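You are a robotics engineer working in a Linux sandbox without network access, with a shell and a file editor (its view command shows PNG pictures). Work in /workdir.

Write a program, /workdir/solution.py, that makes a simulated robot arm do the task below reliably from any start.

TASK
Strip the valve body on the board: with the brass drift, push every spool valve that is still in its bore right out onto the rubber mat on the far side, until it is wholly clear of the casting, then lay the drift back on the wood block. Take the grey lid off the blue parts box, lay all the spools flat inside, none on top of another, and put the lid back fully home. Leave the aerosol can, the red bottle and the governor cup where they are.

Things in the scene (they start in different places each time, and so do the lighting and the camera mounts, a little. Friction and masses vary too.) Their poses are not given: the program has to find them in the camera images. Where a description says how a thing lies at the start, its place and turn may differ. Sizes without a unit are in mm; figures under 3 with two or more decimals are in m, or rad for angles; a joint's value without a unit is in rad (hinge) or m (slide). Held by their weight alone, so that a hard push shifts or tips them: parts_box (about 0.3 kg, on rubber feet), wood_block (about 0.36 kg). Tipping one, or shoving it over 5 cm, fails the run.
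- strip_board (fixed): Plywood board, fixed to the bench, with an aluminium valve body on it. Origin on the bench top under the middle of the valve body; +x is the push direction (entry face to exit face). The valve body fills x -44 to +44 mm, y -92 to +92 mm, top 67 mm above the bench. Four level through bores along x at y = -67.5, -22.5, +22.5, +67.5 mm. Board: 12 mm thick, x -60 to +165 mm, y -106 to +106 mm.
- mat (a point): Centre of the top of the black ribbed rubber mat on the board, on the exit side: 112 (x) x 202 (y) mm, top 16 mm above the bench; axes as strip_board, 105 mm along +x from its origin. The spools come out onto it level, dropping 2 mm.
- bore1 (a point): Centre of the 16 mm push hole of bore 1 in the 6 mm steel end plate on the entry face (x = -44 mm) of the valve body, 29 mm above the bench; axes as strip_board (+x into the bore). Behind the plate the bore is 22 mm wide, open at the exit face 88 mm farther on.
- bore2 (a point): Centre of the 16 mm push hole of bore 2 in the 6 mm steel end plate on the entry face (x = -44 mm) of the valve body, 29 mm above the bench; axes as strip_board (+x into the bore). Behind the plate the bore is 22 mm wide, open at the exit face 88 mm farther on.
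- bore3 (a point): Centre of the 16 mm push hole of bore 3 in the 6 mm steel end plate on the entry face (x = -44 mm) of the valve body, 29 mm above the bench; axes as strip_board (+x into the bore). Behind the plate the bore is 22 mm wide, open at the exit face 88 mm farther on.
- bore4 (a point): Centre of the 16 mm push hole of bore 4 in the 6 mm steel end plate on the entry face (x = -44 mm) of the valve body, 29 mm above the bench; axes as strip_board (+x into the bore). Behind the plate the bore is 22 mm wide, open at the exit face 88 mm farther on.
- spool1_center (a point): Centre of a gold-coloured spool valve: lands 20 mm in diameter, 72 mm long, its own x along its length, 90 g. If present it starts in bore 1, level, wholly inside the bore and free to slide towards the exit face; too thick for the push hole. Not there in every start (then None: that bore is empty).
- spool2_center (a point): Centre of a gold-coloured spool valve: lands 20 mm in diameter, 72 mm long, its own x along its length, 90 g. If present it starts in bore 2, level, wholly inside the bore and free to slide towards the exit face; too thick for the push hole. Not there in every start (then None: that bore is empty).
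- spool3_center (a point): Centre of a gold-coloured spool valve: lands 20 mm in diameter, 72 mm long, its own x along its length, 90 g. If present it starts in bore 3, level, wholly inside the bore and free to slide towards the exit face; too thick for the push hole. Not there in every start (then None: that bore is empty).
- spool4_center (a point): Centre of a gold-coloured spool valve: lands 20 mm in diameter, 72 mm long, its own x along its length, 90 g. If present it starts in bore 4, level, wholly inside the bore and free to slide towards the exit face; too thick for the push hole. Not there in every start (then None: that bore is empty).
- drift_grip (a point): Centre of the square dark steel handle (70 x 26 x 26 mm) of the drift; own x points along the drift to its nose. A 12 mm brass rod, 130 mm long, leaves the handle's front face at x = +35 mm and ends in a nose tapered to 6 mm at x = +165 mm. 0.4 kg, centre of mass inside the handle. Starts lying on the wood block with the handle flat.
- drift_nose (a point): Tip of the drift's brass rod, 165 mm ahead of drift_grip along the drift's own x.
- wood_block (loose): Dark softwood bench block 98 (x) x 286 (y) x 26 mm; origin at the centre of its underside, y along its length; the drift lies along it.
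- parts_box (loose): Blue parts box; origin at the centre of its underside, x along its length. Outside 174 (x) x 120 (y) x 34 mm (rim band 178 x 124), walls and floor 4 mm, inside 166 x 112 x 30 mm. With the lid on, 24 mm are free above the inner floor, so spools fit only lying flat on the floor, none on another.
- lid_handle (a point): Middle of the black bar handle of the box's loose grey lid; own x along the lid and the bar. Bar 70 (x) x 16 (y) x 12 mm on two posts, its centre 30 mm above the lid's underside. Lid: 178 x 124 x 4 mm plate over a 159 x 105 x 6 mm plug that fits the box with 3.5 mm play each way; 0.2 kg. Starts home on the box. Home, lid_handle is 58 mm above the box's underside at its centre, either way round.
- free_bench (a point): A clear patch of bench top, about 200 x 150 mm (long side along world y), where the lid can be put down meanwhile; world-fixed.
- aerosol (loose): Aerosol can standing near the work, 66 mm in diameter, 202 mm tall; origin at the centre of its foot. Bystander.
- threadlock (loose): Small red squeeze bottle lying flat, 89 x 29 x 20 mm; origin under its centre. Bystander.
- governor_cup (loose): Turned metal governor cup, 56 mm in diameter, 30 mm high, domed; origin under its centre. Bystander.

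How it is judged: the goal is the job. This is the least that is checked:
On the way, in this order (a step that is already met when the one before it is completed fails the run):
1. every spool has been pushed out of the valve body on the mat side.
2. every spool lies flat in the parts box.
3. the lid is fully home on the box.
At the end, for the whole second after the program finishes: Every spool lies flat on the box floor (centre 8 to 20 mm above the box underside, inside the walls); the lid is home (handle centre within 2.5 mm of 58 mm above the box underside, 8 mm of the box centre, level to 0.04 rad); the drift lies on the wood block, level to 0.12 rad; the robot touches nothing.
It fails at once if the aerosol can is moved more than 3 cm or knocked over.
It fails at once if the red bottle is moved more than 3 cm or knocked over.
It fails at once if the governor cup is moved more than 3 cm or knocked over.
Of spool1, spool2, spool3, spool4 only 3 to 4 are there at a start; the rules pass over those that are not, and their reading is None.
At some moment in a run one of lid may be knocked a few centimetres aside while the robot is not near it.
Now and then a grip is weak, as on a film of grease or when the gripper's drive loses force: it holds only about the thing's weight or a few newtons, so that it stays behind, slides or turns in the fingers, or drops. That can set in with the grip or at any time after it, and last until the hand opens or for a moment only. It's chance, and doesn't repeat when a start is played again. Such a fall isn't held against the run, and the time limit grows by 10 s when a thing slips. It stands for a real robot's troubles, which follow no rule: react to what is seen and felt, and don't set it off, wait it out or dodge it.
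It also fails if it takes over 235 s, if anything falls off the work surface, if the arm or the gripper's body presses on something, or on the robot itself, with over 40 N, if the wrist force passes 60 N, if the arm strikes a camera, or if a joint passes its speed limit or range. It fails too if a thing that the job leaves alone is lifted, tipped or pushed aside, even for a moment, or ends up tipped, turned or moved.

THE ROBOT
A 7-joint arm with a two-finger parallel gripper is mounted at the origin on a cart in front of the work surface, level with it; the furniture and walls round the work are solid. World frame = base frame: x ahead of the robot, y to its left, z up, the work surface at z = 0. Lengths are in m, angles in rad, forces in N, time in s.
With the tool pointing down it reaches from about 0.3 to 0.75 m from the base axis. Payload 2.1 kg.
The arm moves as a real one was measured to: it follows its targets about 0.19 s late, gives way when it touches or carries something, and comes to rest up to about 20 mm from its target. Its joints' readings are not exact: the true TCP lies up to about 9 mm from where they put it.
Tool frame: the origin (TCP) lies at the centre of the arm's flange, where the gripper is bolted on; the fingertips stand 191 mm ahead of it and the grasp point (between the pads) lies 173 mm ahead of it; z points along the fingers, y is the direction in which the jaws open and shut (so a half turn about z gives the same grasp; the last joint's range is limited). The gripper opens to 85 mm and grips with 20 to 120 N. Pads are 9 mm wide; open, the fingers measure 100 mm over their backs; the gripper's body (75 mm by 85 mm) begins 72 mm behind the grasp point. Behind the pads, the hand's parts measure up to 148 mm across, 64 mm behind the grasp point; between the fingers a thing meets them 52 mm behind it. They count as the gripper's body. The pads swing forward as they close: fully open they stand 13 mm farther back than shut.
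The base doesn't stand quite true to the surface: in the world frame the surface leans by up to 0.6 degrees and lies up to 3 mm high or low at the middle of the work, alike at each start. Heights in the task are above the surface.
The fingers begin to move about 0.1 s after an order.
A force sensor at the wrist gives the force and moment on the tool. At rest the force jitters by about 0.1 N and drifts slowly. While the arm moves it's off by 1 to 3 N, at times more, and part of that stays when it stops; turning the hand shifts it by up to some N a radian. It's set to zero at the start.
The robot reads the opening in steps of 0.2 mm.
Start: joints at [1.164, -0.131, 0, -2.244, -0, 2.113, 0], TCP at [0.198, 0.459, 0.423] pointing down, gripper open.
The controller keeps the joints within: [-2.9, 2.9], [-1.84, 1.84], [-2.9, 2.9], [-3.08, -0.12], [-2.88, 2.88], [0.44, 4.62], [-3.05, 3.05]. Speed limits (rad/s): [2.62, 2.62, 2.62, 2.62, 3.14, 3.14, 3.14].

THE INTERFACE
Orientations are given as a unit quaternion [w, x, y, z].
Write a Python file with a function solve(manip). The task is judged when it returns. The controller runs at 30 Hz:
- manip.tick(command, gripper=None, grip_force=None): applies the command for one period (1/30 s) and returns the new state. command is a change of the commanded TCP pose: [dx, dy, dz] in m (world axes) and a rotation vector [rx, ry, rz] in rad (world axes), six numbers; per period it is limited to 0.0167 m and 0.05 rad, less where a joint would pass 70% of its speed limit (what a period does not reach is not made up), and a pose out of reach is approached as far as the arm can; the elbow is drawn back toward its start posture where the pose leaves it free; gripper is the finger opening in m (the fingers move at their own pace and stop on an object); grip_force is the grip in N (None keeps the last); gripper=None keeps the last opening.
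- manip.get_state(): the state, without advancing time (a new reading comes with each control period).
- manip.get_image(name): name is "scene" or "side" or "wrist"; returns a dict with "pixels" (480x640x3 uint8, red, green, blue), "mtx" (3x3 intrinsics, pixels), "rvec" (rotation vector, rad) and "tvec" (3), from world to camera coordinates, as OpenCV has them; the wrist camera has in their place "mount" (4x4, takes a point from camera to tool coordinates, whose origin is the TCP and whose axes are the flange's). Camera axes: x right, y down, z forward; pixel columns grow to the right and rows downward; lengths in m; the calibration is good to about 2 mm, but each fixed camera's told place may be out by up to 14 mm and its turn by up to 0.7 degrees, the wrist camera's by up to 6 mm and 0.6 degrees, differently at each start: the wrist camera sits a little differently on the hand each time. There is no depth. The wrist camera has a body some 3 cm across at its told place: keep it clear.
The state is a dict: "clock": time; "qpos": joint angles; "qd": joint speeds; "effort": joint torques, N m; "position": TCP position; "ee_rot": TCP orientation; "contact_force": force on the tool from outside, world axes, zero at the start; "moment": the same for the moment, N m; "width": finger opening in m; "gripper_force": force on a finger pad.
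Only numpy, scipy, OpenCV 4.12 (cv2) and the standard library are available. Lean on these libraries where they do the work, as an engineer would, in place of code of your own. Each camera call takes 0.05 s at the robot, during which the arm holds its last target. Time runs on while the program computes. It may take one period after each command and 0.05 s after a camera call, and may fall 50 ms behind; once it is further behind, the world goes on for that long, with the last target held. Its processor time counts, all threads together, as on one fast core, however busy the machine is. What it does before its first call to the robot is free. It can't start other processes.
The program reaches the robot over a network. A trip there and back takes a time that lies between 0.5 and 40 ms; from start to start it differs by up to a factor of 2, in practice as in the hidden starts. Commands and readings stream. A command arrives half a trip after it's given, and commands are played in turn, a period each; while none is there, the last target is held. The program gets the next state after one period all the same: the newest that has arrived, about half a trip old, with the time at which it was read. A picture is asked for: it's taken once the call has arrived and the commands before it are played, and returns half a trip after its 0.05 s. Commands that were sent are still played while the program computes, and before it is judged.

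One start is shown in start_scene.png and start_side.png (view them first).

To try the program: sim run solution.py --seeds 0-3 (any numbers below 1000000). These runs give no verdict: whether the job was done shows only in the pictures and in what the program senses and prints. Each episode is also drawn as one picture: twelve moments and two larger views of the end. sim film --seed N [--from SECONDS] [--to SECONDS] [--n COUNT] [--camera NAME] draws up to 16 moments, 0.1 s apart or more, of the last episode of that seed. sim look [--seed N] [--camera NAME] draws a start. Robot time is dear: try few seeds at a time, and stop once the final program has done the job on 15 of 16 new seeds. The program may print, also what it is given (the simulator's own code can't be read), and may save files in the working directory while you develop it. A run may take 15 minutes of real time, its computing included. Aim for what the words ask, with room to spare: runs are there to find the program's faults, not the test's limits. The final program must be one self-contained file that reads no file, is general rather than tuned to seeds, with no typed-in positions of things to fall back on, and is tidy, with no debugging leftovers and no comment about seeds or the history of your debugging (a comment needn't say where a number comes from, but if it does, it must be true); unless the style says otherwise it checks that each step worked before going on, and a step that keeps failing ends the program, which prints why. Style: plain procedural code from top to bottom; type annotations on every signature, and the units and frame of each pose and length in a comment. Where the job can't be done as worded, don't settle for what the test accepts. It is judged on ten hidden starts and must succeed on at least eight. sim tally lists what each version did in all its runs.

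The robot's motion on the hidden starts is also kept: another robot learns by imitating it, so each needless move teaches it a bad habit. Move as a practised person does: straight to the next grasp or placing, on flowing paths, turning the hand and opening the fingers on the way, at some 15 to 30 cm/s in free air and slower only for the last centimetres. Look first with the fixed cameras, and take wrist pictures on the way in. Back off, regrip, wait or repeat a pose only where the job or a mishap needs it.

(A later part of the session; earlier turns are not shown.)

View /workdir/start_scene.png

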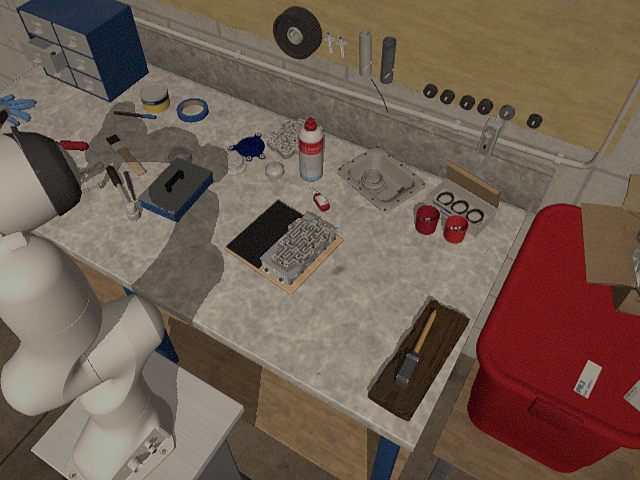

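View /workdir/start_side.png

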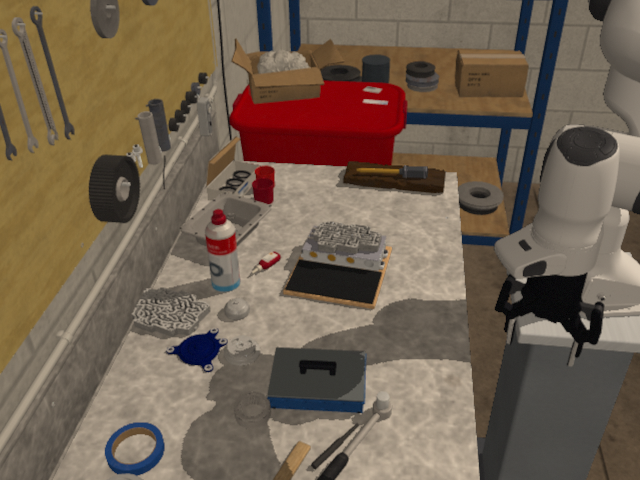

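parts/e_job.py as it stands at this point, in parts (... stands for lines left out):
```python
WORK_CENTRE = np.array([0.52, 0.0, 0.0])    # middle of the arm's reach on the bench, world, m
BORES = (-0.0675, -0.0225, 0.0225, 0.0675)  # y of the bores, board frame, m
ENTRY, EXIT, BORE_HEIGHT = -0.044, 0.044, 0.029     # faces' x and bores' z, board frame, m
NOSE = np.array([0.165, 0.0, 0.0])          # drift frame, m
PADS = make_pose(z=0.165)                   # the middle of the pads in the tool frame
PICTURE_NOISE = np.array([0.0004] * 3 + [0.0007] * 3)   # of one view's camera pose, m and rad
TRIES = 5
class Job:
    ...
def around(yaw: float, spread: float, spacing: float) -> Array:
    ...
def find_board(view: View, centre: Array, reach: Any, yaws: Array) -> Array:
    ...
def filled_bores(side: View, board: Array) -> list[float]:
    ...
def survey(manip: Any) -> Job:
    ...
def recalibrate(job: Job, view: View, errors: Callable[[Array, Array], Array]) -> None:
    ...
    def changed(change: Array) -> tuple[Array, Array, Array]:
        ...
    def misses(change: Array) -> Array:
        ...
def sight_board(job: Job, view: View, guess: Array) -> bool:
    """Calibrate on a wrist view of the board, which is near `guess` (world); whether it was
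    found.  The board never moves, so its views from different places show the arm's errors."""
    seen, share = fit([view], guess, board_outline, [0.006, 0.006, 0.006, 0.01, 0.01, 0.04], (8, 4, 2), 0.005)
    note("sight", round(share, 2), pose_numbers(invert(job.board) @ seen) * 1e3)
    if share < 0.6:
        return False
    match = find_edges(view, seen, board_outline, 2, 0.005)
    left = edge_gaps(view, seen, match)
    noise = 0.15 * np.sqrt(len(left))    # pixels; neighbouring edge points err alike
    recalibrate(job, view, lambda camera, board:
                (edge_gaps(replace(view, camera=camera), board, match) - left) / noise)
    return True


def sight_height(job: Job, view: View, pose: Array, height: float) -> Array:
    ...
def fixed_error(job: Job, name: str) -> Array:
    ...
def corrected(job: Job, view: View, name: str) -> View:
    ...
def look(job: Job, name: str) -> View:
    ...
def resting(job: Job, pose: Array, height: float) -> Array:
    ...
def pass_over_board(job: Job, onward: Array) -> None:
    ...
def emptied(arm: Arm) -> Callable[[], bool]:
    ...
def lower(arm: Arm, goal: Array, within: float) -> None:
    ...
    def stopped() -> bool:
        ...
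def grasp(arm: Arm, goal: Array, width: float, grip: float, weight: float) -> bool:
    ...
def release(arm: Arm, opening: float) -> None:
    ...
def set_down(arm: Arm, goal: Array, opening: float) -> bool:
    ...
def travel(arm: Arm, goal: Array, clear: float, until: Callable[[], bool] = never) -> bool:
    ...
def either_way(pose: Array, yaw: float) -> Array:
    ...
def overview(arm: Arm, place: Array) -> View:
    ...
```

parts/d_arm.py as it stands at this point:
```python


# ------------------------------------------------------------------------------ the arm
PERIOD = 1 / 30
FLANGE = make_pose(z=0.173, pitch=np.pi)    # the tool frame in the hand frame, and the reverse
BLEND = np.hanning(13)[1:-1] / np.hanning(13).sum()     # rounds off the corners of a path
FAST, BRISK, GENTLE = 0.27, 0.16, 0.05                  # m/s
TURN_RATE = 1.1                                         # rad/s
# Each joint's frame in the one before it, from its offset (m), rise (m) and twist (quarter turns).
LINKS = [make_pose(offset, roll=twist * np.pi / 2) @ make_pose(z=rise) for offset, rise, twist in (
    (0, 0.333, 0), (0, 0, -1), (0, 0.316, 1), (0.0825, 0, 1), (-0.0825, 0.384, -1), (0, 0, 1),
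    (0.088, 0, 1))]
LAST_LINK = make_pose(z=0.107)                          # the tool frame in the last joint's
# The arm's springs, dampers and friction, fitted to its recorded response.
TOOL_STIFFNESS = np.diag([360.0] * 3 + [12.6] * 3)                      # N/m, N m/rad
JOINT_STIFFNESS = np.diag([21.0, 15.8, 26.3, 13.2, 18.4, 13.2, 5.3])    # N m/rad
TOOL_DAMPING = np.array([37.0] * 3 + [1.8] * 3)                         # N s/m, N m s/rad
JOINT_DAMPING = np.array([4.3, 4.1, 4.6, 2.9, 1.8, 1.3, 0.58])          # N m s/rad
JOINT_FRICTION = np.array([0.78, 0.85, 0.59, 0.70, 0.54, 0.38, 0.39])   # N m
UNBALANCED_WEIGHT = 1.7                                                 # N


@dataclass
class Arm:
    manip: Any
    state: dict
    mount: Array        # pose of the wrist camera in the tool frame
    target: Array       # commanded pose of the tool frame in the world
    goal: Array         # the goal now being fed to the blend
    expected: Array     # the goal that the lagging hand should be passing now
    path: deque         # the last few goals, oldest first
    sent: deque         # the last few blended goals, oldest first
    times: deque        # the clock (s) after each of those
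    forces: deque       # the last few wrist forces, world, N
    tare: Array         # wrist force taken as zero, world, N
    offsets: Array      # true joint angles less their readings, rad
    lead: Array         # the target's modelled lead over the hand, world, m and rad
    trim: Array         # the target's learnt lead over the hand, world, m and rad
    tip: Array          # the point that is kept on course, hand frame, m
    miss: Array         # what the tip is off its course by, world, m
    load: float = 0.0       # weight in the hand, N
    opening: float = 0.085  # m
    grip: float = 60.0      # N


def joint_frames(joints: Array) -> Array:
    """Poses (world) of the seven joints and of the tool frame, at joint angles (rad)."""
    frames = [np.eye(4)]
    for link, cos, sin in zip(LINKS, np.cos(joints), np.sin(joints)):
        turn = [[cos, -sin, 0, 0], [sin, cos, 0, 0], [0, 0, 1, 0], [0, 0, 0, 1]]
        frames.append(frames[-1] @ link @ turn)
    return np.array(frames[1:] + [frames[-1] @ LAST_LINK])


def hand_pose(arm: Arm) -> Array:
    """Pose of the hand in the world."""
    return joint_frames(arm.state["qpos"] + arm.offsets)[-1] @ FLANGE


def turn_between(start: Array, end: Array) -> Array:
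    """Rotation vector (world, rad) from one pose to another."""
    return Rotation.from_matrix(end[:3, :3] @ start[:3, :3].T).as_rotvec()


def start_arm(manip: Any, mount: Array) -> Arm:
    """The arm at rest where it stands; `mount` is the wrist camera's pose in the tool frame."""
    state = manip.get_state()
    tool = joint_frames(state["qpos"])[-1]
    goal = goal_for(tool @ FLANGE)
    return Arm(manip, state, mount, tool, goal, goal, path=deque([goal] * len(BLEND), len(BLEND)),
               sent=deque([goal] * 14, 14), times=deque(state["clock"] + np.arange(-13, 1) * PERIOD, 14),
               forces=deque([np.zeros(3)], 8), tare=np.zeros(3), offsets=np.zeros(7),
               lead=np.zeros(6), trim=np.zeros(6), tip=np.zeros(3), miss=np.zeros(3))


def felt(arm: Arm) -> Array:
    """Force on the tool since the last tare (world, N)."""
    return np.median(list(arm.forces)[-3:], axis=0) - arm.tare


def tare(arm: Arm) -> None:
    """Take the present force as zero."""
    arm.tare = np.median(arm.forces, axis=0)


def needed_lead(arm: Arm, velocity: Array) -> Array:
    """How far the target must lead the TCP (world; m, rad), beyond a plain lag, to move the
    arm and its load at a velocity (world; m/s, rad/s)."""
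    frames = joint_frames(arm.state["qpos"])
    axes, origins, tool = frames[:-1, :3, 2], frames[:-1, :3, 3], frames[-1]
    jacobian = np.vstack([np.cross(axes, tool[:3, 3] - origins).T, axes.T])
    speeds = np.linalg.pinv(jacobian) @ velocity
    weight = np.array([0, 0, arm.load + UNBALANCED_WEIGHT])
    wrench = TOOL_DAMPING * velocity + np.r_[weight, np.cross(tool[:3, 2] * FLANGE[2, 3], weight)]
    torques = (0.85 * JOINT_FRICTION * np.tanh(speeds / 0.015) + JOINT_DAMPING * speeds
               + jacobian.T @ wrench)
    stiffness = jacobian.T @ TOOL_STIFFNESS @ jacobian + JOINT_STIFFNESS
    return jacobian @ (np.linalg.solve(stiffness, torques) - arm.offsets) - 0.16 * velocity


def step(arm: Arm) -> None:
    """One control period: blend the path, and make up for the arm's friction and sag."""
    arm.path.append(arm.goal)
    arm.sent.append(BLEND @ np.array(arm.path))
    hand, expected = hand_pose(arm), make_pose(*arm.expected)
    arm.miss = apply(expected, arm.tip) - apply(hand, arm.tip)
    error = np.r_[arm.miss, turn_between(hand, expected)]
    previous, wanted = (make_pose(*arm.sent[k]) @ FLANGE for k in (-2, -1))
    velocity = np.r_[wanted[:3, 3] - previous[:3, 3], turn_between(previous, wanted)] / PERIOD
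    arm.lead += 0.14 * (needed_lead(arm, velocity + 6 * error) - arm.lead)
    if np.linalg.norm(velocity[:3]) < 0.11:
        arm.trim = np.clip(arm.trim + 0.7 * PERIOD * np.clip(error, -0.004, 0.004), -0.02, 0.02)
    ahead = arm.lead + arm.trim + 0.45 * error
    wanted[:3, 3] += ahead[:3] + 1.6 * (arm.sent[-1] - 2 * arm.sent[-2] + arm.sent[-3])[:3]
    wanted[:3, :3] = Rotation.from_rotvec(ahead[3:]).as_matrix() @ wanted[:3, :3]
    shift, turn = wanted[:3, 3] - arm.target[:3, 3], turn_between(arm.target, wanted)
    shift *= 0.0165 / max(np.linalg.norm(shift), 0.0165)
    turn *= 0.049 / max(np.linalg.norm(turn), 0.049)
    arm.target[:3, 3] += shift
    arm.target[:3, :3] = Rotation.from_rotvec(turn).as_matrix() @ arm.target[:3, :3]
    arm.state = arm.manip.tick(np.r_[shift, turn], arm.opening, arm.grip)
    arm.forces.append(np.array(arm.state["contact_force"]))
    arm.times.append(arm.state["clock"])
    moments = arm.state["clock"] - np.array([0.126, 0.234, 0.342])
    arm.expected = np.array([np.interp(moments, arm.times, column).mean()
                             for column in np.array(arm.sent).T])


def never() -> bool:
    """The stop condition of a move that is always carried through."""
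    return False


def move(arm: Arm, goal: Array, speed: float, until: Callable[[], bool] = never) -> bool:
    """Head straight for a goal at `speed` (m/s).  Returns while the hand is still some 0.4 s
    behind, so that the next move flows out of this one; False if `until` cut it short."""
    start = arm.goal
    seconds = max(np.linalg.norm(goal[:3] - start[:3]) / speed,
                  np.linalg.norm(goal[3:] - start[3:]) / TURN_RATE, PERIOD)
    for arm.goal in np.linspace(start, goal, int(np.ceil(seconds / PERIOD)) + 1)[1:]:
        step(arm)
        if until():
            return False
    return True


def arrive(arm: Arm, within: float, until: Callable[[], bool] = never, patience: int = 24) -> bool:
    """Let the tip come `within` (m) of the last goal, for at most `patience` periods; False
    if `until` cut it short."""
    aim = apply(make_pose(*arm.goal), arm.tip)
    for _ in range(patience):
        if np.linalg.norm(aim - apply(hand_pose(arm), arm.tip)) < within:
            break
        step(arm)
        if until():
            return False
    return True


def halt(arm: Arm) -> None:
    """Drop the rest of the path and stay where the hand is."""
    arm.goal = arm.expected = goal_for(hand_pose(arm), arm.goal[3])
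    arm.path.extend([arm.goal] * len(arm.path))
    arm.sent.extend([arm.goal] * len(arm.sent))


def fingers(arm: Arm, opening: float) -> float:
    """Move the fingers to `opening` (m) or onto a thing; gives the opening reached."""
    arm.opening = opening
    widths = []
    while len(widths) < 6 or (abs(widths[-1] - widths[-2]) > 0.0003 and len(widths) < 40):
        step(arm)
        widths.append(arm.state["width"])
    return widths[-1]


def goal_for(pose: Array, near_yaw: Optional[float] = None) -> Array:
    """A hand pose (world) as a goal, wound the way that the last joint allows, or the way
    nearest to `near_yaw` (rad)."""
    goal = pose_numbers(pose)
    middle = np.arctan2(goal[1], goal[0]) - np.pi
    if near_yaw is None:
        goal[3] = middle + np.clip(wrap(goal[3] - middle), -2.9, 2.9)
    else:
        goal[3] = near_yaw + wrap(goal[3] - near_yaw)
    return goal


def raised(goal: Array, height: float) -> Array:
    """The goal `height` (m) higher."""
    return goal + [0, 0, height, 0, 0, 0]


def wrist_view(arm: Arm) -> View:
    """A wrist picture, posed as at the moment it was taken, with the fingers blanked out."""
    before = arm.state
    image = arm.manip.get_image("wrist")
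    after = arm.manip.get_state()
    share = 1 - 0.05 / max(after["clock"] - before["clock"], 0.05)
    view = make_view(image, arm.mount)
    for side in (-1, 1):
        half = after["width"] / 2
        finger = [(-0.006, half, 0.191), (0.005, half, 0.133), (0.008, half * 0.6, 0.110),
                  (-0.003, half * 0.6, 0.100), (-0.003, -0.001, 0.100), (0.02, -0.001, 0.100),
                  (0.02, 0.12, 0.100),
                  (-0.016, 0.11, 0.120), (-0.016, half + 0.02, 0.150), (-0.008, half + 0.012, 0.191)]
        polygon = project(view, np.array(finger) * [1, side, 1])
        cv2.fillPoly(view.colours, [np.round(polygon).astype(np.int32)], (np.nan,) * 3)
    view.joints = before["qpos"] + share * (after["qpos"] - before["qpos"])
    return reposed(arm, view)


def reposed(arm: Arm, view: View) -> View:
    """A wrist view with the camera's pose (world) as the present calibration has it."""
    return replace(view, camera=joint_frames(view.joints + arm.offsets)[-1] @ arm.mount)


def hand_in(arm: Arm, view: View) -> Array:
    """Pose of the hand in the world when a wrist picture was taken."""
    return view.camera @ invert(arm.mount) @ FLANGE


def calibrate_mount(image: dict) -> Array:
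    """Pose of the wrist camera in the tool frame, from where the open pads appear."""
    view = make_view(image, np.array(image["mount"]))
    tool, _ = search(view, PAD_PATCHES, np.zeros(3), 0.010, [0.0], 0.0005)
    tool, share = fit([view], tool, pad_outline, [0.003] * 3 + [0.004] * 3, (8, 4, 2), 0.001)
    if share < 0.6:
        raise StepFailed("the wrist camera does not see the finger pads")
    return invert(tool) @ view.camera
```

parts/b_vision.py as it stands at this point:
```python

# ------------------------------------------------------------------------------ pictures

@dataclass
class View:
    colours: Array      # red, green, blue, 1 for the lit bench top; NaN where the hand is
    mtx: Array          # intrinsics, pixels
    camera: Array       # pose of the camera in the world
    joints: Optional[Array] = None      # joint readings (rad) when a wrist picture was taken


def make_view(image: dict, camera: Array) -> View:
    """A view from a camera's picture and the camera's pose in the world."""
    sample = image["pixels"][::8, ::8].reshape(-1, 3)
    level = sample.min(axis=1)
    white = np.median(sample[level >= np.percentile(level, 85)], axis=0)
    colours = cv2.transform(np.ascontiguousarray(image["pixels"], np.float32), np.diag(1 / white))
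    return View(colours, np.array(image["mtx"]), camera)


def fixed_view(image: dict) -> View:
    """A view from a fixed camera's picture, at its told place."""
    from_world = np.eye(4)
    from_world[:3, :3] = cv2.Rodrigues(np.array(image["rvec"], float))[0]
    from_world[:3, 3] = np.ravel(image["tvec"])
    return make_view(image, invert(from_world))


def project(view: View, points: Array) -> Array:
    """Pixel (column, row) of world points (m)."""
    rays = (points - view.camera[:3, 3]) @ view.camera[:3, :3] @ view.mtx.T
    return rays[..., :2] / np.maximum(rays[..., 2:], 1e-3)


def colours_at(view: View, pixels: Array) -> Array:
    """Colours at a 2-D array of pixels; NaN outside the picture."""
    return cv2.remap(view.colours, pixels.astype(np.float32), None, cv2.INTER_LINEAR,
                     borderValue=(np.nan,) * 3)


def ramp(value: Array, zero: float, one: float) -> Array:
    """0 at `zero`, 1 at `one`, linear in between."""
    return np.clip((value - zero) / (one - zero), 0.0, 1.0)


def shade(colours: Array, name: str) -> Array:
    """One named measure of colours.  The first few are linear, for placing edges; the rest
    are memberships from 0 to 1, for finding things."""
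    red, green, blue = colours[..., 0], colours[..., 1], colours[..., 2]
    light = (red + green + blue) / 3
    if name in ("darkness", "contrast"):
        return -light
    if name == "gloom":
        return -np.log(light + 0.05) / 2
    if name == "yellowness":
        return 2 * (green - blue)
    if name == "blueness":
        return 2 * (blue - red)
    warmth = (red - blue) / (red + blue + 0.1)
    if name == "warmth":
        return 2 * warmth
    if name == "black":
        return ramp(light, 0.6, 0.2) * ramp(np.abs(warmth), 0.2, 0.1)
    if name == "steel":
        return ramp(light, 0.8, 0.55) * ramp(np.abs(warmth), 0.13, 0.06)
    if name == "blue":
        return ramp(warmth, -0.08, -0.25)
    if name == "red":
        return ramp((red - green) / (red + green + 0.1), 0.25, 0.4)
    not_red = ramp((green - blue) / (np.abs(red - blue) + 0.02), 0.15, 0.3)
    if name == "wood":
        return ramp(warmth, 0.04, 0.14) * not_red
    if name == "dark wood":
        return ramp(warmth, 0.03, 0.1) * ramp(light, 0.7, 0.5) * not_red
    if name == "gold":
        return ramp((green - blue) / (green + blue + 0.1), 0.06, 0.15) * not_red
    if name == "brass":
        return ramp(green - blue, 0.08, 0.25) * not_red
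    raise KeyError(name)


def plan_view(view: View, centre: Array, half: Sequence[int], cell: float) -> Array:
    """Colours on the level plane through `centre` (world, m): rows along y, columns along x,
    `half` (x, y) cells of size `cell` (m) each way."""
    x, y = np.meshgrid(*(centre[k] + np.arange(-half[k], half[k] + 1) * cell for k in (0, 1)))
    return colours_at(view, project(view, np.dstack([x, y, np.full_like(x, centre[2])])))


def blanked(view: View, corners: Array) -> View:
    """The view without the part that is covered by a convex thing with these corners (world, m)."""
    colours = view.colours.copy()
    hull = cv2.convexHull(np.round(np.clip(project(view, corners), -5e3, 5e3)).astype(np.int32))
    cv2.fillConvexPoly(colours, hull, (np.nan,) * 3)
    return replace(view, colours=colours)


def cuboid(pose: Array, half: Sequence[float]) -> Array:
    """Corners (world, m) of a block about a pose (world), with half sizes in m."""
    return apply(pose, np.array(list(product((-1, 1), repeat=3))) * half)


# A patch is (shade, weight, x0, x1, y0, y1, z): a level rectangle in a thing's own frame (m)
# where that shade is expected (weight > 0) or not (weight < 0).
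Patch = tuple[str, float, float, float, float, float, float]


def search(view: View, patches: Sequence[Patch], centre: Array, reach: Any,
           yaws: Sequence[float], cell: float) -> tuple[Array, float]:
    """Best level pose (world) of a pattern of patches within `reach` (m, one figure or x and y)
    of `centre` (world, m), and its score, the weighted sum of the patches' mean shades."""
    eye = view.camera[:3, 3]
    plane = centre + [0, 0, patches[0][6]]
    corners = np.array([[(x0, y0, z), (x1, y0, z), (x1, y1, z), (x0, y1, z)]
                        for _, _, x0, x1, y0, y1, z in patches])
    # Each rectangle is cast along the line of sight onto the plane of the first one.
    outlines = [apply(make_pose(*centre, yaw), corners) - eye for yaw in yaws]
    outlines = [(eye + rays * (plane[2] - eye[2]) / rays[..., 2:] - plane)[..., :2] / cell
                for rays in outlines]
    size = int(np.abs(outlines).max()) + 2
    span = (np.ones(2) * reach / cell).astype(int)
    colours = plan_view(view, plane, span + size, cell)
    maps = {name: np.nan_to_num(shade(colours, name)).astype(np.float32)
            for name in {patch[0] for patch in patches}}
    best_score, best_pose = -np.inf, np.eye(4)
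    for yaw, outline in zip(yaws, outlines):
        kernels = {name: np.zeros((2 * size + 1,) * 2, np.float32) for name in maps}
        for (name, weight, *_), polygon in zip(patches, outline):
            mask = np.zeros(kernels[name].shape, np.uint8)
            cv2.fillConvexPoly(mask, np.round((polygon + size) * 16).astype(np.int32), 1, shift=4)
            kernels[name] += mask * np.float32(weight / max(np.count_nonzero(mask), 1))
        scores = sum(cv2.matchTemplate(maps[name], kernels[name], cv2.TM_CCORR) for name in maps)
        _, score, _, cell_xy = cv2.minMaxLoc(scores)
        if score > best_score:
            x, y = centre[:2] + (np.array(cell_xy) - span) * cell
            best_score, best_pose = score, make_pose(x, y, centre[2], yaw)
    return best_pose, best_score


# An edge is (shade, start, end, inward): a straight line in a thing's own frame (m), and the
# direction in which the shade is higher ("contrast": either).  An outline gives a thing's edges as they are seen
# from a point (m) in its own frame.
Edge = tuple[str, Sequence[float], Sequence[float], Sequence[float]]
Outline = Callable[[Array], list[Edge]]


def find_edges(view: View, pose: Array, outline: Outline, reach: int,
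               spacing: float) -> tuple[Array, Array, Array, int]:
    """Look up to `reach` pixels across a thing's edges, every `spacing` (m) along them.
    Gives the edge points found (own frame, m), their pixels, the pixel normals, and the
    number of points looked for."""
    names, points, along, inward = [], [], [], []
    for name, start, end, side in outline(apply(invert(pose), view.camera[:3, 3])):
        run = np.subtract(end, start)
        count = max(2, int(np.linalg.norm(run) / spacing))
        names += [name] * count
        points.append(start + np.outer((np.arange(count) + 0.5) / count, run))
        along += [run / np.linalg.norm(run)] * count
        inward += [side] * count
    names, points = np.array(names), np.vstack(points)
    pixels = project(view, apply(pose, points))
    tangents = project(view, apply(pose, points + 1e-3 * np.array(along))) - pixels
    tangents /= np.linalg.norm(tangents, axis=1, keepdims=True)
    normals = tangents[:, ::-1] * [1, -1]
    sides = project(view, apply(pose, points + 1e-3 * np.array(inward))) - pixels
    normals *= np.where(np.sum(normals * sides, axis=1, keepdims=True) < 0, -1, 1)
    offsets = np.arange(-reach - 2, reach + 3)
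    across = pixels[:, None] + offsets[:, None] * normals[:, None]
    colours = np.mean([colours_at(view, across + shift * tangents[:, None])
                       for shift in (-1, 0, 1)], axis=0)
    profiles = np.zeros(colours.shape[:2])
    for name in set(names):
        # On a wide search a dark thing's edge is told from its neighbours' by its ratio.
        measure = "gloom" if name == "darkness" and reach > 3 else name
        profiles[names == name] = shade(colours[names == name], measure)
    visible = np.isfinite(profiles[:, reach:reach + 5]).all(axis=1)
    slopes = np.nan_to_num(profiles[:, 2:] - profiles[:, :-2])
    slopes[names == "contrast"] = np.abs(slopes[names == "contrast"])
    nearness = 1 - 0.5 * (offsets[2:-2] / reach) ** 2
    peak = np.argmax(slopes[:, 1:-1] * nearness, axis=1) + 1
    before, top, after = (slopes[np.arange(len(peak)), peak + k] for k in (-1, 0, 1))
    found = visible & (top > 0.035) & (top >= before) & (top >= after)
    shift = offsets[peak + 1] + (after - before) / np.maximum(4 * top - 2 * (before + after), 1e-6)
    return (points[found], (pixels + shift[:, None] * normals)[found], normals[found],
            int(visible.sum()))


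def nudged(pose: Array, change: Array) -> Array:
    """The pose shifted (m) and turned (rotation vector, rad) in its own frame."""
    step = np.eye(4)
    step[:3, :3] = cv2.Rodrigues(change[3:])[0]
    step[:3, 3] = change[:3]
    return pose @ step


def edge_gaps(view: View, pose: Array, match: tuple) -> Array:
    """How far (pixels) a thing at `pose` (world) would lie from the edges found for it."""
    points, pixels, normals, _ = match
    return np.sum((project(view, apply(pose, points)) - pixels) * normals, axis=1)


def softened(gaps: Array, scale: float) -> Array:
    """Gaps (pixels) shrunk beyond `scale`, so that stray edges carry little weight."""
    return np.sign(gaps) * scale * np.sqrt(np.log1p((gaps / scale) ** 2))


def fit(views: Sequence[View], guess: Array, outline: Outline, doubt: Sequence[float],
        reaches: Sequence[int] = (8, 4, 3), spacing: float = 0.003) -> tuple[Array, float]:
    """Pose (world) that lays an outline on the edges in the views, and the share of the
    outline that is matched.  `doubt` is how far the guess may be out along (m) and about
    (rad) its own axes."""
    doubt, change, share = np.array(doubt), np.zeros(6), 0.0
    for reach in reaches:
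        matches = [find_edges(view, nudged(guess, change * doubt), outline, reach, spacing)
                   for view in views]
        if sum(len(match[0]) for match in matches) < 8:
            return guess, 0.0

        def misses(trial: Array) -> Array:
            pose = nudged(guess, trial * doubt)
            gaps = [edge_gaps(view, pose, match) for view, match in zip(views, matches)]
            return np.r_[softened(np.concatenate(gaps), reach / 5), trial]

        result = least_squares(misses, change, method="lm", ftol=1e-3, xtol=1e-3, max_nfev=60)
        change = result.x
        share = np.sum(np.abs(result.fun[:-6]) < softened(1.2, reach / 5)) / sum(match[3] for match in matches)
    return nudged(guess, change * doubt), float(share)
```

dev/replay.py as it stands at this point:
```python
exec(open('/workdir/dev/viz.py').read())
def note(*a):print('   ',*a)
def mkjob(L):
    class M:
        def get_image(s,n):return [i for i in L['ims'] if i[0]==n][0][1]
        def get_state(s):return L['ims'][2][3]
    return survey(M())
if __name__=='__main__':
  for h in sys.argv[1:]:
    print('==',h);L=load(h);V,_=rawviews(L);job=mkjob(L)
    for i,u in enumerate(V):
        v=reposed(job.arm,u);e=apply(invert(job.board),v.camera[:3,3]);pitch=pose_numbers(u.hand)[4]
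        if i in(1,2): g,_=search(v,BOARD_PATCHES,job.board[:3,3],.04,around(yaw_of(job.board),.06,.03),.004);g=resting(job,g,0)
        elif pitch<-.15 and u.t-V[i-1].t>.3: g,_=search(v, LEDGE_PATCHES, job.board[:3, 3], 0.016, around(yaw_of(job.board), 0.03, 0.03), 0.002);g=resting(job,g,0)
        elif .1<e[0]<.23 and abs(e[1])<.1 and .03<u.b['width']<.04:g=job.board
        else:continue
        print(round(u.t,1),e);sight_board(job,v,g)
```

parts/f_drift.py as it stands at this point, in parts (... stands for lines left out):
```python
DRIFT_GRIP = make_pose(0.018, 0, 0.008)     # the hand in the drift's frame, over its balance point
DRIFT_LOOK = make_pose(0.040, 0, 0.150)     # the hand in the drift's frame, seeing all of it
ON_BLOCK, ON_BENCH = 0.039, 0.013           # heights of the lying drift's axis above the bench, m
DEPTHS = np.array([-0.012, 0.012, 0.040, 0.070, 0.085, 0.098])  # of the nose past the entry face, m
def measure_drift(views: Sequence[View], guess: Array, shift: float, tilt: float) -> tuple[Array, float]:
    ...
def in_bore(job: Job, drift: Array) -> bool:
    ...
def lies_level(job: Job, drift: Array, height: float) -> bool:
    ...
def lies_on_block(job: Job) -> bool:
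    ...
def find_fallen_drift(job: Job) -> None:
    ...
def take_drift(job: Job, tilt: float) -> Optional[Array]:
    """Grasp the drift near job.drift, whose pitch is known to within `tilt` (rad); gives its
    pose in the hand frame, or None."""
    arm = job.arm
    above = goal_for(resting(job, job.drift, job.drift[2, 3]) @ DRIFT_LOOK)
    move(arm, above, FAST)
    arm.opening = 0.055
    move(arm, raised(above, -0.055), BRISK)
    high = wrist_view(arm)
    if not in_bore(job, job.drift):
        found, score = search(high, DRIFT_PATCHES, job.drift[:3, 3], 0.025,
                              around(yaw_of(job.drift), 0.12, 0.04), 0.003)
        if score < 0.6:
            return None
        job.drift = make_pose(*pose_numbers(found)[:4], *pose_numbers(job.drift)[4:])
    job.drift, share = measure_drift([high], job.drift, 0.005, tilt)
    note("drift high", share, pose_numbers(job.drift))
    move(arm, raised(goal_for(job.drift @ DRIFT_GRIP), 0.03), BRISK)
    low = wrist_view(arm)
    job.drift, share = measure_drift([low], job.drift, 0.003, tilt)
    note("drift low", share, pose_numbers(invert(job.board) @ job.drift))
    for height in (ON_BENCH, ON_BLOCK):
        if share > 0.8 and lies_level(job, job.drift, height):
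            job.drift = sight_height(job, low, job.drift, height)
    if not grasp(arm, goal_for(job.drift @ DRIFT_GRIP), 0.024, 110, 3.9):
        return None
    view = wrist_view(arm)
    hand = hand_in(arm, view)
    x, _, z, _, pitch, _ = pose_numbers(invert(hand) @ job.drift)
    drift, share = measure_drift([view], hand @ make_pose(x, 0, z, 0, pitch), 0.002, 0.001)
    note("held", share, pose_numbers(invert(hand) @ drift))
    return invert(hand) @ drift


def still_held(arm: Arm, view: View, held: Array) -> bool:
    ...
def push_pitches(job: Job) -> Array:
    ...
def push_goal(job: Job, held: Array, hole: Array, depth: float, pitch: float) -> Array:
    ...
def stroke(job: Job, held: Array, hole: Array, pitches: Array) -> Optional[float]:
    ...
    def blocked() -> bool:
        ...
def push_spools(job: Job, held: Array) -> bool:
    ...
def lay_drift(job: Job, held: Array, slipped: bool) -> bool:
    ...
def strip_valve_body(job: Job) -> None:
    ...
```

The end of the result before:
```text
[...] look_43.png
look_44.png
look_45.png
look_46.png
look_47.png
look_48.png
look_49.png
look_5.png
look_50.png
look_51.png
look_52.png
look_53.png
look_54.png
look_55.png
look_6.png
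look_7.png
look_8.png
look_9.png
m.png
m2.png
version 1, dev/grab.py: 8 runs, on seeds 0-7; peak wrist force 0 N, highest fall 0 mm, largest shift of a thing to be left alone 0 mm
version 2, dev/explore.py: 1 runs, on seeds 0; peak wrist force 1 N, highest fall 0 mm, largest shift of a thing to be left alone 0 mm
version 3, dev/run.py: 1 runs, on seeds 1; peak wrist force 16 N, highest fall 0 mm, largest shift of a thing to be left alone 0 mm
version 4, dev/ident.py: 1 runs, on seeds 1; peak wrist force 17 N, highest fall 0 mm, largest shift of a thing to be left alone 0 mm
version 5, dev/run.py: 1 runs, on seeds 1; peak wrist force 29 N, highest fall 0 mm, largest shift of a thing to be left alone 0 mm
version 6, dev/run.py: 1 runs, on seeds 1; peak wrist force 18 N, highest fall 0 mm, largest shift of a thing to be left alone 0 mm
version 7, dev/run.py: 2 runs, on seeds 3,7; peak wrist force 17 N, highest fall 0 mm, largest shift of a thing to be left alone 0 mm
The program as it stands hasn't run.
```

```bash
cd /workdir; export OPENBLAS_NUM_THREADS=1; python3 - <<'E'
exec(open('dev/ed.py').read())
ed('e_job.py','(8, 4, 2), 0.005)','(8, 3, 2), 0.005)')
ed('d_arm.py','(8, 4, 2), 0.001)','(8, 3, 2), 0.001)')
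ed('b_vision.py','= (8, 4, 3)','= (8, 3, 3)')
E
python3 dev/replay.py 1915e0 7b06c1 6fe5d1
cat > /tmp/t.py <<'E'
exec(open('/workdir/dev/viz.py').read())
for s in starts():
    im=s['wrist'] if isinstance(s,dict) else None
    view = make_view(im, np.array(im["mount"]))
    tool0, _ = search(view, PAD_PATCHES, np.zeros(3), 0.010, [0.0], 0.0005)
    for r in((8,4,2),(8,3,2),(8,3,2,2)):
        tool, share = fit([view], tool0, pad_outline, [0.003] * 3 + [0.004] * 3, r, 0.001)
        print(r,round(share,2),pose_numbers(tool)*1e3)
E
python3 /tmp/t.py
```

```text
== 1915e0
    bores [ 0.82  0.82  0.78 -0.08]
2.5 [0.2367 0.1071 0.3623]
    sight 1.0 [-5.6698 -5.4663  3.8343 30.6509 -5.6543 -9.5023]
      cal 0.3 [ 0.      0.0038  0.0001 -0.0035 -0.0005 -0.0019  0.0002] [ 0.5303 -0.0345  0.0005  1.7693 -0.001  -0.0005]
3.1 [0.151  0.0286 0.346 ]
    sight 0.99 [-0.7     4.4618 -1.6296  0.9847  2.5981 -0.7597]
      cal 3.4 [ 0.      0.0023 -0.0002 -0.002   0.0125 -0.003   0.0128] [ 0.5256 -0.0321 -0.      1.749  -0.005  -0.0011]
9.2 [-0.1735  0.018   0.3073]
    sight 0.94 [ 1.7994  2.2737 -1.6842  1.4678 -0.2735 -0.0813]
      cal 1.9 [ 0.      0.0001  0.0029 -0.0025  0.0182 -0.0006  0.0127] [ 0.5263 -0.0286  0.0006  1.7491 -0.0082 -0.0047]
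19.1 [-0.1759  0.0183  0.3072]
    sight 0.94 [ 0.1088  0.013  -0.1774  3.2892  0.0318 -0.029 ]
      cal 0.6 [ 0.     -0.0001  0.0029 -0.0034  0.0178  0.0004  0.0131] [ 0.5262 -0.0286  0.0002  1.7495 -0.0086 -0.0059]
44.3 [ 0.1864 -0.0815  0.2759]
    sight 0.9 [ 0.6971  0.3688  0.0484 -1.1028 -1.0971  4.5889]
      cal 0.6 [ 0.     -0.0001  0.0011 -0.0048  0.0174  0.0007  0.0125] [ 0.5256 -0.0293 -0.0002  1.7486 -0.0094 -0.0044]
49.5 [ 0.1882 -0.0253  0.2753]
    sight 0.9 [ 0.0451  0.3264 -0.032   0.2556 -1.2092  1.2416]
      cal 0.2 [ 0.      0.      0.0005 -0.0039  0.0172 -0.0003  0.0127] [ 0.5255 -0.0297 -0.      1.748  -0.0096 -0.004 ]
54.8 [0.1877 0.0169 0.2766]
    sight 0.87 [ 0.0716  0.0712  0.04    0.6112 -1.2913 -1.9102]
      cal 0.1 [ 0.      0.0002  0.0003 -0.0034  0.0175 -0.0008  0.0124] [ 0.5255 -0.0297  0.0001  1.748  -0.0099 -0.004 ]
== 7b06c1
    bores [0.88 0.7  0.9  0.97]
2.7 [0.1499 0.1296 0.3613]
    sight 1.0 [ -7.743  -12.4398   4.5745   5.0004  -3.1563  -7.2947]
      cal 0.3 [ 0.      0.0035  0.0001 -0.0039  0.0009 -0.0012  0.0001] [ 0.5817 -0.0165  0.0008  1.7731 -0.0003  0.    ]
3.2 [0.0582 0.1011 0.3452]
    sight 0.98 [-1.0764  3.6499 -1.0818  1.329   1.4991  0.6858]
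      cal 2.3 [ 0.      0.0019 -0.0007 -0.004   0.0125 -0.0035  0.0114] [ 0.5764 -0.0154  0.0002  1.7545 -0.0015 -0.0007]
8.9 [-0.1789  0.0684  0.3049]
    sight 0.94 [ 1.4333  2.3987 -2.7885  1.3706 -0.3326  0.695 ]
      cal 1.6 [ 0.     -0.0004  0.0037 -0.0051  0.0164 -0.0014  0.0105] [ 0.5765 -0.011   0.0003  1.758  -0.005  -0.0027]
38.5 [ 0.1823 -0.059   0.2755]
    sight 0.88 [-0.4144  1.149  -0.0314 -0.6265 -1.8266  4.715 ]
      cal 0.7 [ 0.     -0.0007  0.0028 -0.0041  0.0133 -0.0015  0.0126] [ 0.5766 -0.0124  0.0009  1.7569 -0.0055 -0.0012]
39.2 [ 0.1737 -0.0422  0.2628]
    sight 0.9 [-0.346  -0.4273 -0.1076  0.1857 -1.1562  0.1623]
      cal 0.4 [ 0.     -0.0007  0.0038 -0.0045  0.0133 -0.0009  0.013 ] [ 0.5767 -0.0118  0.0007  1.7576 -0.0059 -0.0013]
44.5 [0.1832 0.0113 0.2772]
    sight 0.96 [ 0.0844 -0.2798 -0.3469  0.4736 -3.3329 -1.7629]
      cal 0.2 [ 0.     -0.0009  0.0039 -0.0048  0.0134 -0.0007  0.0132] [ 0.5767 -0.0118  0.0007  1.7575 -0.0064 -0.0014]
49.8 [0.1809 0.0548 0.276 ]
    sight 0.92 [-0.0366 -0.3091 -0.2088  0.8753 -3.5393 -6.0705]
      cal 0.6 [ 0.     -0.0012  0.0034 -0.0048  0.0137 -0.0011  0.0131] [ 0.5766 -0.012   0.0008  1.7569 -0.0073 -0.0018]
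== 6fe5d1
    bores [ 0.66 -0.07  0.56  0.62]
2.5 [0.0923 0.1425 0.3618]
    sight 0.99 [  0.1338 -22.4488   4.4504  33.909    1.9424 -13.8771]
      cal 0.6 [ 0.      0.0025  0.0001 -0.0041  0.0026 -0.0037  0.0005] [ 0.5946  0.0182  0.0001  1.4806  0.0005 -0.0017]
3.1 [0.0173 0.0846 0.3462]
    sight 1.0 [ 0.0082  3.9656 -0.201   1.3836  0.1232  0.6497]
      cal 4.5 [ 0.      0.0047 -0.0014 -0.0014  0.0147  0.0045  0.01  ] [ 0.5948  0.0214  0.0012  1.4642 -0.0017 -0.0031]
9.3 [-0.1768 -0.0837  0.3065]
    sight 0.91 [-4.9018  3.7671 -4.3869 -2.6092 -0.591  -1.3529]
      cal 5.5 [ 0.      0.003   0.0024 -0.0036  0.0195  0.0013  0.0128] [ 0.5904  0.0233 -0.0002  1.4614 -0.0053  0.0017]
18.3 [-0.1791  0.0464  0.3153]
    sight 0.94 [-0.8008 -0.2597 -0.0938  1.2893  0.0119  0.0453]
      cal 0.5 [ 0.      0.0023  0.0003 -0.0061  0.0193  0.0021  0.0115] [ 0.5895  0.0218 -0.0008  1.4607 -0.0049  0.0023]
32.8 [-0.1786  0.0466  0.3151]
    sight 0.94 [-0.2212 -0.0184 -0.0587  0.3867  0.0247 -0.0604]
      cal 0.1 [ 0.      0.0023 -0.0001 -0.0064  0.0194  0.0021  0.0113] [ 0.5894  0.0216 -0.001   1.4605 -0.0049  0.0024]
59.3 [-0.1808 -0.0822  0.3093]
    sight 0.92 [ 0.1108  0.2396 -0.2213 -0.8575  0.174  -0.3843]
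      cal 0.2 [ 0.      0.0017  0.0005 -0.0071  0.0193  0.0024  0.0112] [ 0.5892  0.0219 -0.0009  1.461  -0.0049  0.0021]
68.2 [-0.1806 -0.0823  0.3094]
    sight 0.91 [ 0.0868  0.2132 -0.1569 -0.4336  0.2053 -0.1881]
      cal 0.1 [ 0.      0.0013  0.0008 -0.0075  0.0193  0.0026  0.0112] [ 0.5892  0.0222 -0.0009  1.4612 -0.0048  0.002 ]
77.0 [-0.1806 -0.0821  0.3099]
    sight 0.91 [-0.3611  0.8594  0.4172  1.2056  0.1969 -0.1838]
      cal 1.4 [ 0.      0.001   0.0017 -0.0086  0.0188  0.0037  0.0116] [ 0.589   0.0226 -0.0011  1.462  -0.0047  0.0022]
(8, 4, 2) 0.97 [ 2.1586 -3.2274 -3.3238 -1.996  -0.2914 -5.0766]
(8, 3, 2) 0.99 [ 2.1272 -3.2585 -3.3465 -2.0952 -0.1383 -5.2759]
(8, 3, 2, 2) 0.99 [ 2.126  -3.2565 -3.3479 -2.1007 -0.1346 -5.2595]
(8, 4, 2) 1.0 [ 1.2634  3.1758 -2.5451 -1.8843  0.1482 -1.8279]
(8, 3, 2) 1.0 [ 1.2614  3.1726 -2.5669 -1.8757  0.1511 -1.8383]
(8, 3, 2, 2) 1.0 [ 1.2623  3.174  -2.569  -1.8632  0.1424 -1.8246]
(8, 4, 2) 0.97 [-1.5259 -1.0809 -4.0091 -0.6727  0.4445 -2.3413]
(8, 3, 2) 1.0 [-1.5434 -1.1659 -4.0755 -1.0154  0.5142 -2.9693]
(8, 3, 2, 2) 1.0 [-1.5419 -1.163  -4.0787 -1.0172  0.5088 -2.9425]
(8, 4, 2) 0.97 [ 3.4015 -0.8963 -0.7046  1.5681 -0.7181  2.7157]
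(8, 3, 2) 0.98 [ 3.4141 -0.8649 -0.718   1.7183 -0.7711  2.9582]
(8, 3, 2, 2) 0.98 [ 3.4105 -0.8646 -0.7241  1.7748 -0.7515  2.9682]
(8, 4, 2) 0.93 [-5.1929 -1.8855  1.0409  1.81   -0.5136  0.2492]
(8, 3, 2) 0.98 [-5.2182 -1.8262  1.0286  1.8448 -0.5023  0.6132]
(8, 3, 2, 2) 0.98 [-5.2163 -1.8256  1.0283  1.816  -0.5152  0.6154]
(8, 4, 2) 0.99 [-2.1733 -0.8453  2.8944 -3.442  -0.0932 -1.2289]
(8, 3, 2) 1.0 [-2.1786 -0.8716  2.905  -3.6161 -0.0395 -1.4111]
(8, 3, 2, 2) 1.0 [-2.1777 -0.8715  2.9011 -3.5949 -0.0419 -1.4052]
(8, 4, 2) 0.97 [-0.9175 -2.6477 -5.8917 -1.5766  0.0578 -1.6451]
(8, 3, 2) 1.0 [-0.9284 -2.724  -5.9398 -1.8988  0.0904 -2.1973]
(8, 3, 2, 2) 1.0 [-0.927  -2.7279 -5.94   -1.8929  0.0864 -2.2185]
(8, 4, 2) 0.93 [-0.9082  1.2411 -3.0349 -3.057   0.4101  1.3369]
(8, 3, 2) 1.0 [-0.9698  1.2901 -3.0795 -2.9827  0.8638  1.7217]
(8, 3, 2, 2) 1.0 [-0.9718  1.2884 -3.0839 -2.9454  0.8801  1.7203]
```

```bash
cd /workdir; export OPENBLAS_NUM_THREADS=1; cat > /tmp/t.py <<'E'
exec(open('/workdir/dev/viz.py').read())
for h in ('6fe5d1','7b06c1','1915e0'):
    L=load(h);print(h)
    for n in L['notes']:
        if n[0] in('drift high','drift low','held','still','grasp','push','laid','hanging?'):print('  ',*n)
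    print([round(i[2]['clock'],1) for i in L['ims'] if i[0]=='wrist'])
E
python3 /tmp/t.py | cut -c1-250 | head -150
```

```text
6fe5d1
   drift high 0.8813559322033898 [ 0.5855 -0.3592  0.0407 -2.9652 -0.0135 -0.0143]
   drift low 0.7288135593220338 [-0.3754 -0.0269  0.0382  1.8439  0.0013 -0.0006]
   grasp 0.021744000000000003 [0.4293 0.609  1.6726]
   held 0.71875 [-0.0169  0.     -0.0076 -0.0042  0.0029 -0.    ]
   still 0.91 [2.5 0. ]
   hanging? 0.94
   laid 0.9583333333333334 [ 0.0003 -0.0014 -0.001  -0.0001  0.0202  0.    ]
   drift high 0.864406779661017 [ 0.5339 -0.3338  0.0382  3.1092 -0.0165 -0.0104]
   drift low 0.7457627118644068 [-0.3536  0.0265  0.0351  1.6313  0.0009 -0.    ]
   grasp 0.021744000000000003 [-0.1985 -0.558   1.8839]
   held 0.6875 [-0.0169  0.0002 -0.0079 -0.005   0.0003 -0.    ]
   still 0.97 [3.3 0.1]
   hanging? 0.86
   laid 0.9270833333333334 [ 0.0012 -0.0012 -0.0002  0.0009  0.0203  0.    ]
   drift high 0.7627118644067796 [ 0.5329 -0.3344  0.0375  3.107  -0.0166 -0.0103]
   drift low 0.7033898305084746 [-0.3541  0.0275  0.0349  1.6324  0.0006  0.    ]
   grasp 0.021895 [-0.1456 -0.4674  1.7417]
   held 0.65625 [-0.0168  0.0001 -0.0076 -0.0041  0.0005 -0.    ]
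   drift high 0.7966101694915254 [ 0.5364 -0.3208  0.0389  3.0309 -0.0174 -0.009 ]
   drift low 0.6864406779661016 [-0.3408  0.0261  0.0347  1.5528  0.0008 -0.    ]
   grasp 0.021744000000000003 [ 0.6298 -1.7076  2.039 ]
   held 0.7083333333333334 [-0.0155 -0.0003 -0.008   0.0048 -0.0017 -0.    ]
   still 1.0 [0.5 1.2]
   still 1.0 [1.  1.1]
   push [0.0675 0.0297] 0.003420902997912048 [-0.1844 -9.6992  1.8443] [-0.0001  0.0131  0.0001]
   still 1.0 [0.5 1. ]
   still 1.0 [1.  1.1]
   push [0.0675 0.0337] 0.003457011811284036 [ -1.0688 -10.9319   1.5758] [-0.0002  0.0132 -0.0006]
   still 1.0 [0.5 1. ]
   still 1.0 [1.  1.1]
   push [0.0675 0.0257] 0.0035846373661663905 [ -1.4794 -10.6027   2.0447] [ 0.0011  0.0129 -0.0006]
   still 1.0 [0.8 0.8]
   still 1.0 [1.  1.1]
   push [0.0715 0.0297] 0.09549203005071172 [-0.4741 -1.2302  0.0508] [ 0.0007  0.0017 -0.0009]
   still 1.0 [1.2 0.9]
   still 1.0 [1.  1.2]
   push [0.0265 0.0297] 0.09558129752538866 [-0.1628 -0.6569  0.2955] [-0.0001  0.0018 -0.0017]
   still 0.97 [1.3 0.9]
   still 1.0 [1.1 1.2]
   push [-0.0635  0.0297] 0.09578979100367283 [-1.006  -0.915   1.7755] [ 0.0005  0.0017 -0.003 ]
   still 1.0 [1.7 0.7]
   hanging? 0.98
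   laid 0.8333333333333334 [ 0.0004 -0.0006  0.0017 -0.0006  0.015   0.    ]
   drift high 0.847457627118644 [ 0.5328 -0.3345  0.0321  3.1112 -0.0263 -0.0171]
   drift low 0.8305084745762712 [-0.3543  0.0238  0.0376  1.6345  0.0012 -0.    ]
   grasp 0.021744000000000003 [ 0.1985 -0.8015  1.2241]
   held 0.6836734693877551 [-0.017  -0.     -0.0073 -0.0065  0.0005 -0.    ]
   still 0.97 [1.9 0. ]
   hanging? 0.94
   laid 0.7395833333333334 [ 0.0011 -0.0003  0.0034 -0.0073  0.0046  0.    ]
   drift high 0.8220338983050848 [ 0.5322 -0.3349  0.0322  3.1054 -0.0259 -0.0192]
   drift low 0.8135593220338984 [-0.3538  0.0237  0.0388  1.6308  0.0011 -0.    ]
   grasp 0.021744000000000003 [ 0.1609 -0.5597  1.5975]
   held 0.673469387755102 [-0.0173  0.0003 -0.0079 -0.0092  0.0003 -0.    ]
   still 0.97 [2.2 0.1]
   hanging? 0.92
   laid 0.7916666666666666 [ 0.0011 -0.0001  0.0032 -0.006   0.0094  0.    ]
   drift high 0.864406779661017 [ 0.5323 -0.3346  0.032   3.1094 -0.0256 -0.0195]
   drift low 0.8220338983050848 [-0.3537  0.0238  0.0389  1.6342  0.0012 -0.    ]
   grasp 0.021744000000000003 [ 0.0658 -0.3579  1.2597]
   held 0.7448979591836735 [-0.0169 -0.0001 -0.0059 -0.0052  0.0009 -0.    ]
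   still 1.0 [0.7 0.3]
   still 1.0 [0.6 0.4]
   push [-0.0675  0.0297] -0.00018983217228264737 [-1.3636 -9.469   0.9467] [-0.0004  0.0122  0.0018]
   still 0.94 [0.7 0.1]
   still 1.0 [0.6 0.4]
   push [-0.0675  0.0337] 0.08857856073810147 [-0.457  -5.3092 -0.9495] [0.0011 0.009  0.0002]
   still 0.97 [1.1 0.8]
   still 0.97 [0.6 0.4]
   push [-0.0675  0.0257] 5.8477448534724474e-05 [ -1.9351 -10.5091   1.6047] [0.0009 0.014  0.0001]
   still 1.0 [0.6 0. ]
   still 0.97 [0.6 0.3]
   push [-0.0635  0.0297] 0.0004344119384513817 [ -1.6942 -10.2752   2.1078] [0.0013 0.0137 0.0001]
   still 0.97 [0.7 0. ]
   still 1.0 [0.6 0.3]
   push [-0.0715  0.0297] -0.00019291137263720282 [-0.3454 -9.3774  1.8336] [-0.0003  0.0121  0.0006]
   still 1.0 [0.6 0. ]
   still 1.0 [0.6 0.3]
   push [-0.0675  0.0377] 0.0762539237734949 [-0.6061 -6.6968 -3.6226] [0.0029 0.0126 0.0019]
   still 0.97 [0.3 0.3]
   still 0.97 [0.5 0.4]
   push [-0.0675  0.0217] -0.0005294235659810548 [-1.851  -8.7684  3.4353] [ 0.0003  0.0124 -0.0021]
   still 0.94 [0.1 0.3]
[0.1, 2.5, 3.1, 4.8, 5.4, 6.7, 9.3, 9.4, 13.3, 14.0, 14.5, 15.8, 18.3, 18.4, 22.2, 22.9, 23.4, 24.7, 27.4, 28.6, 29.1, 30.4, 32.8, 34.0, 35.1, 35.7, 36.8, 37.5, 38.6, 39.3, 41.4, 43.2, 45.3, 47.4, 49.5, 50.6, 54.5, 55.1, 55.6, 56.9, 59.3, 59.4, 63.3,
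7b06c1
   drift high 0.940677966101695 [ 0.4927 -0.4245  0.0394  2.9328 -0.0002 -0.0039]
   drift low 0.9322033898305084 [-0.3877  0.1554  0.0409  1.1767 -0.0004  0.    ]
   grasp 0.021442000000000003 [0.4108 0.1911 1.0366]
   held 0.6666666666666666 [-0.0189  0.0004 -0.0084 -0.0058 -0.0008  0.    ]
   still 1.0 [0.8 0. ]
   still 1.0 [1.2 0.1]
   push [0.0675 0.0293] 0.0951480168317423 [-0.1349 -1.5926  0.1899] [ 0.0005  0.0012 -0.0004]
   still 1.0 [1.1 0. ]
   still 1.0 [1.3 0.1]
   push [0.0225 0.0293] 0.09522935384588165 [ 0.1743  0.3169 -0.1012] [ 0.      0.0001 -0.0006]
   still 1.0 [1.2 0. ]
   still 1.0 [1.3 0.2]
   push [-0.0225  0.0293] 0.09517091363449125 [ 0.108  -0.3762  0.2556] [-0.0001 -0.     -0.0006]
   still 1.0 [1.3 0. ]
   still 1.0 [1.3 0.2]
   push [-0.0675  0.0293] 0.09532909111852646 [ 0.287  -0.8079  0.2113] [ 0.0001  0.0008 -0.0004]
   still 1.0 [1.3 0.1]
   laid 0.7142857142857143 [ 0.0005 -0.0016  0.0021 -0.0006 -0.0104 -0.    ]
   grasp 0.012684 [-0.1781  0.2378  0.8961]
   grasp 0.01661 [1.1278 0.2603 1.5241]
   grasp 0.01661 [-0.281   0.2436  1.4975]
   grasp 0.01661 [-0.5814 -0.1868  1.4068]
   grasp 0.016157 [ 0.0589 -0.3521  2.0684]
[0.1, 2.7, 3.2, 5.1, 5.5, 6.9, 8.9, 10.0, 12.1, 13.9, 15.9, 17.7, 19.8, 21.6, 23.6, 28.3, 31.4, 38.5, 39.2, 41.8, 44.5, 47.0, 49.8, 52.3, 54.4, 55.8, 58.8, 61.1, 62.5, 63.9]
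1915e0
   drift high 0.9491525423728814 [ 0.3729 -0.4462  0.0391  0.0765  0.001   0.0027]
   drift low 0.6440677966101694 [ 0.3731 -0.4465  0.0399  0.0745  0.0008  0.0027]
   grasp 0.021593 [ 0.628  -0.2571  0.3493]
   held 0.8163265306122449 [-0.0186 -0.     -0.0091  0.0096  0.0021  0.    ]
   still 0.0 [0. 0.]
   laid 0.96 [-0.0006  0.0017  0.002  -0.0072 -0.006   0.    ]
   drift high 1.0 [ 0.4793 -0.4284  0.0389 -3.1169 -0.0012 -0.0026]
   drift low 0.9661016949152542 [ 0.4793 -0.4284  0.0393 -3.117  -0.0012 -0.0026]
   grasp 0.021744000000000003 [-0.3385 -0.3891  0.2854]
   held 0.7142857142857143 [-0.0191 -0.0001 -0.0081 -0.0021  0.0009 -0.    ]
   still 1.0 [0.2 0.1]
   still 1.0 [0.2 0. ]
   push [0.0225 0.0293] 0.09542371779163158 [ 0.6655 -1.3304  1.0523] [-0.0003 -0.0003 -0.0009]
   still 1.0 [0.2 0.2]
   still 1.0 [0.2 0. ]
   push [-0.0225  0.0293] 0.09555487882149793 [ 0.4441 -1.0294  1.3415] [-0.0001  0.0007 -0.0009]
   still 1.0 [0.2 0.2]
   still 1.0 [0.2 0. ]
   push [-0.0675  0.0293] 0.09542023141948056 [ 0.3405 -0.2392  1.2989] [-0.0004  0.0004 -0.0012]
   still 1.0 [0.3 0.2]
   laid 0.8979591836734694 [-0.0004 -0.0003  0.0042 -0.0076 -0.0066  0.0001]
   grasp 0.012382 [-0.8508  0.6223 -0.9074]
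   grasp 0.01661 [2.1782 0.6224 2.0806]
   grasp 0.01661 [2.622  0.8687 1.9082]
   grasp 0.01661 [0.6451 0.4284 1.6477]
   grasp 0.012835000000000001 [-0.1521  0.6843  1.0321]
   grasp 0.012684 [ 0.1725 -0.1706  1.2623]
[0.1, 2.5, 3.1, 5.0, 5.4, 6.7, 9.2, 14.5, 15.2, 15.7, 16.9, 19.1, 20.2, 22.2, 24.1, 26.1, 27.9, 30.0, 34.6, 37.7, 44.3, 46.8, 49.5, 52.1, 54.8, 57.4, 59.4, 60.6, 64.4, 66.9, 67.5, 70.1, 71.0, 73.5]
```

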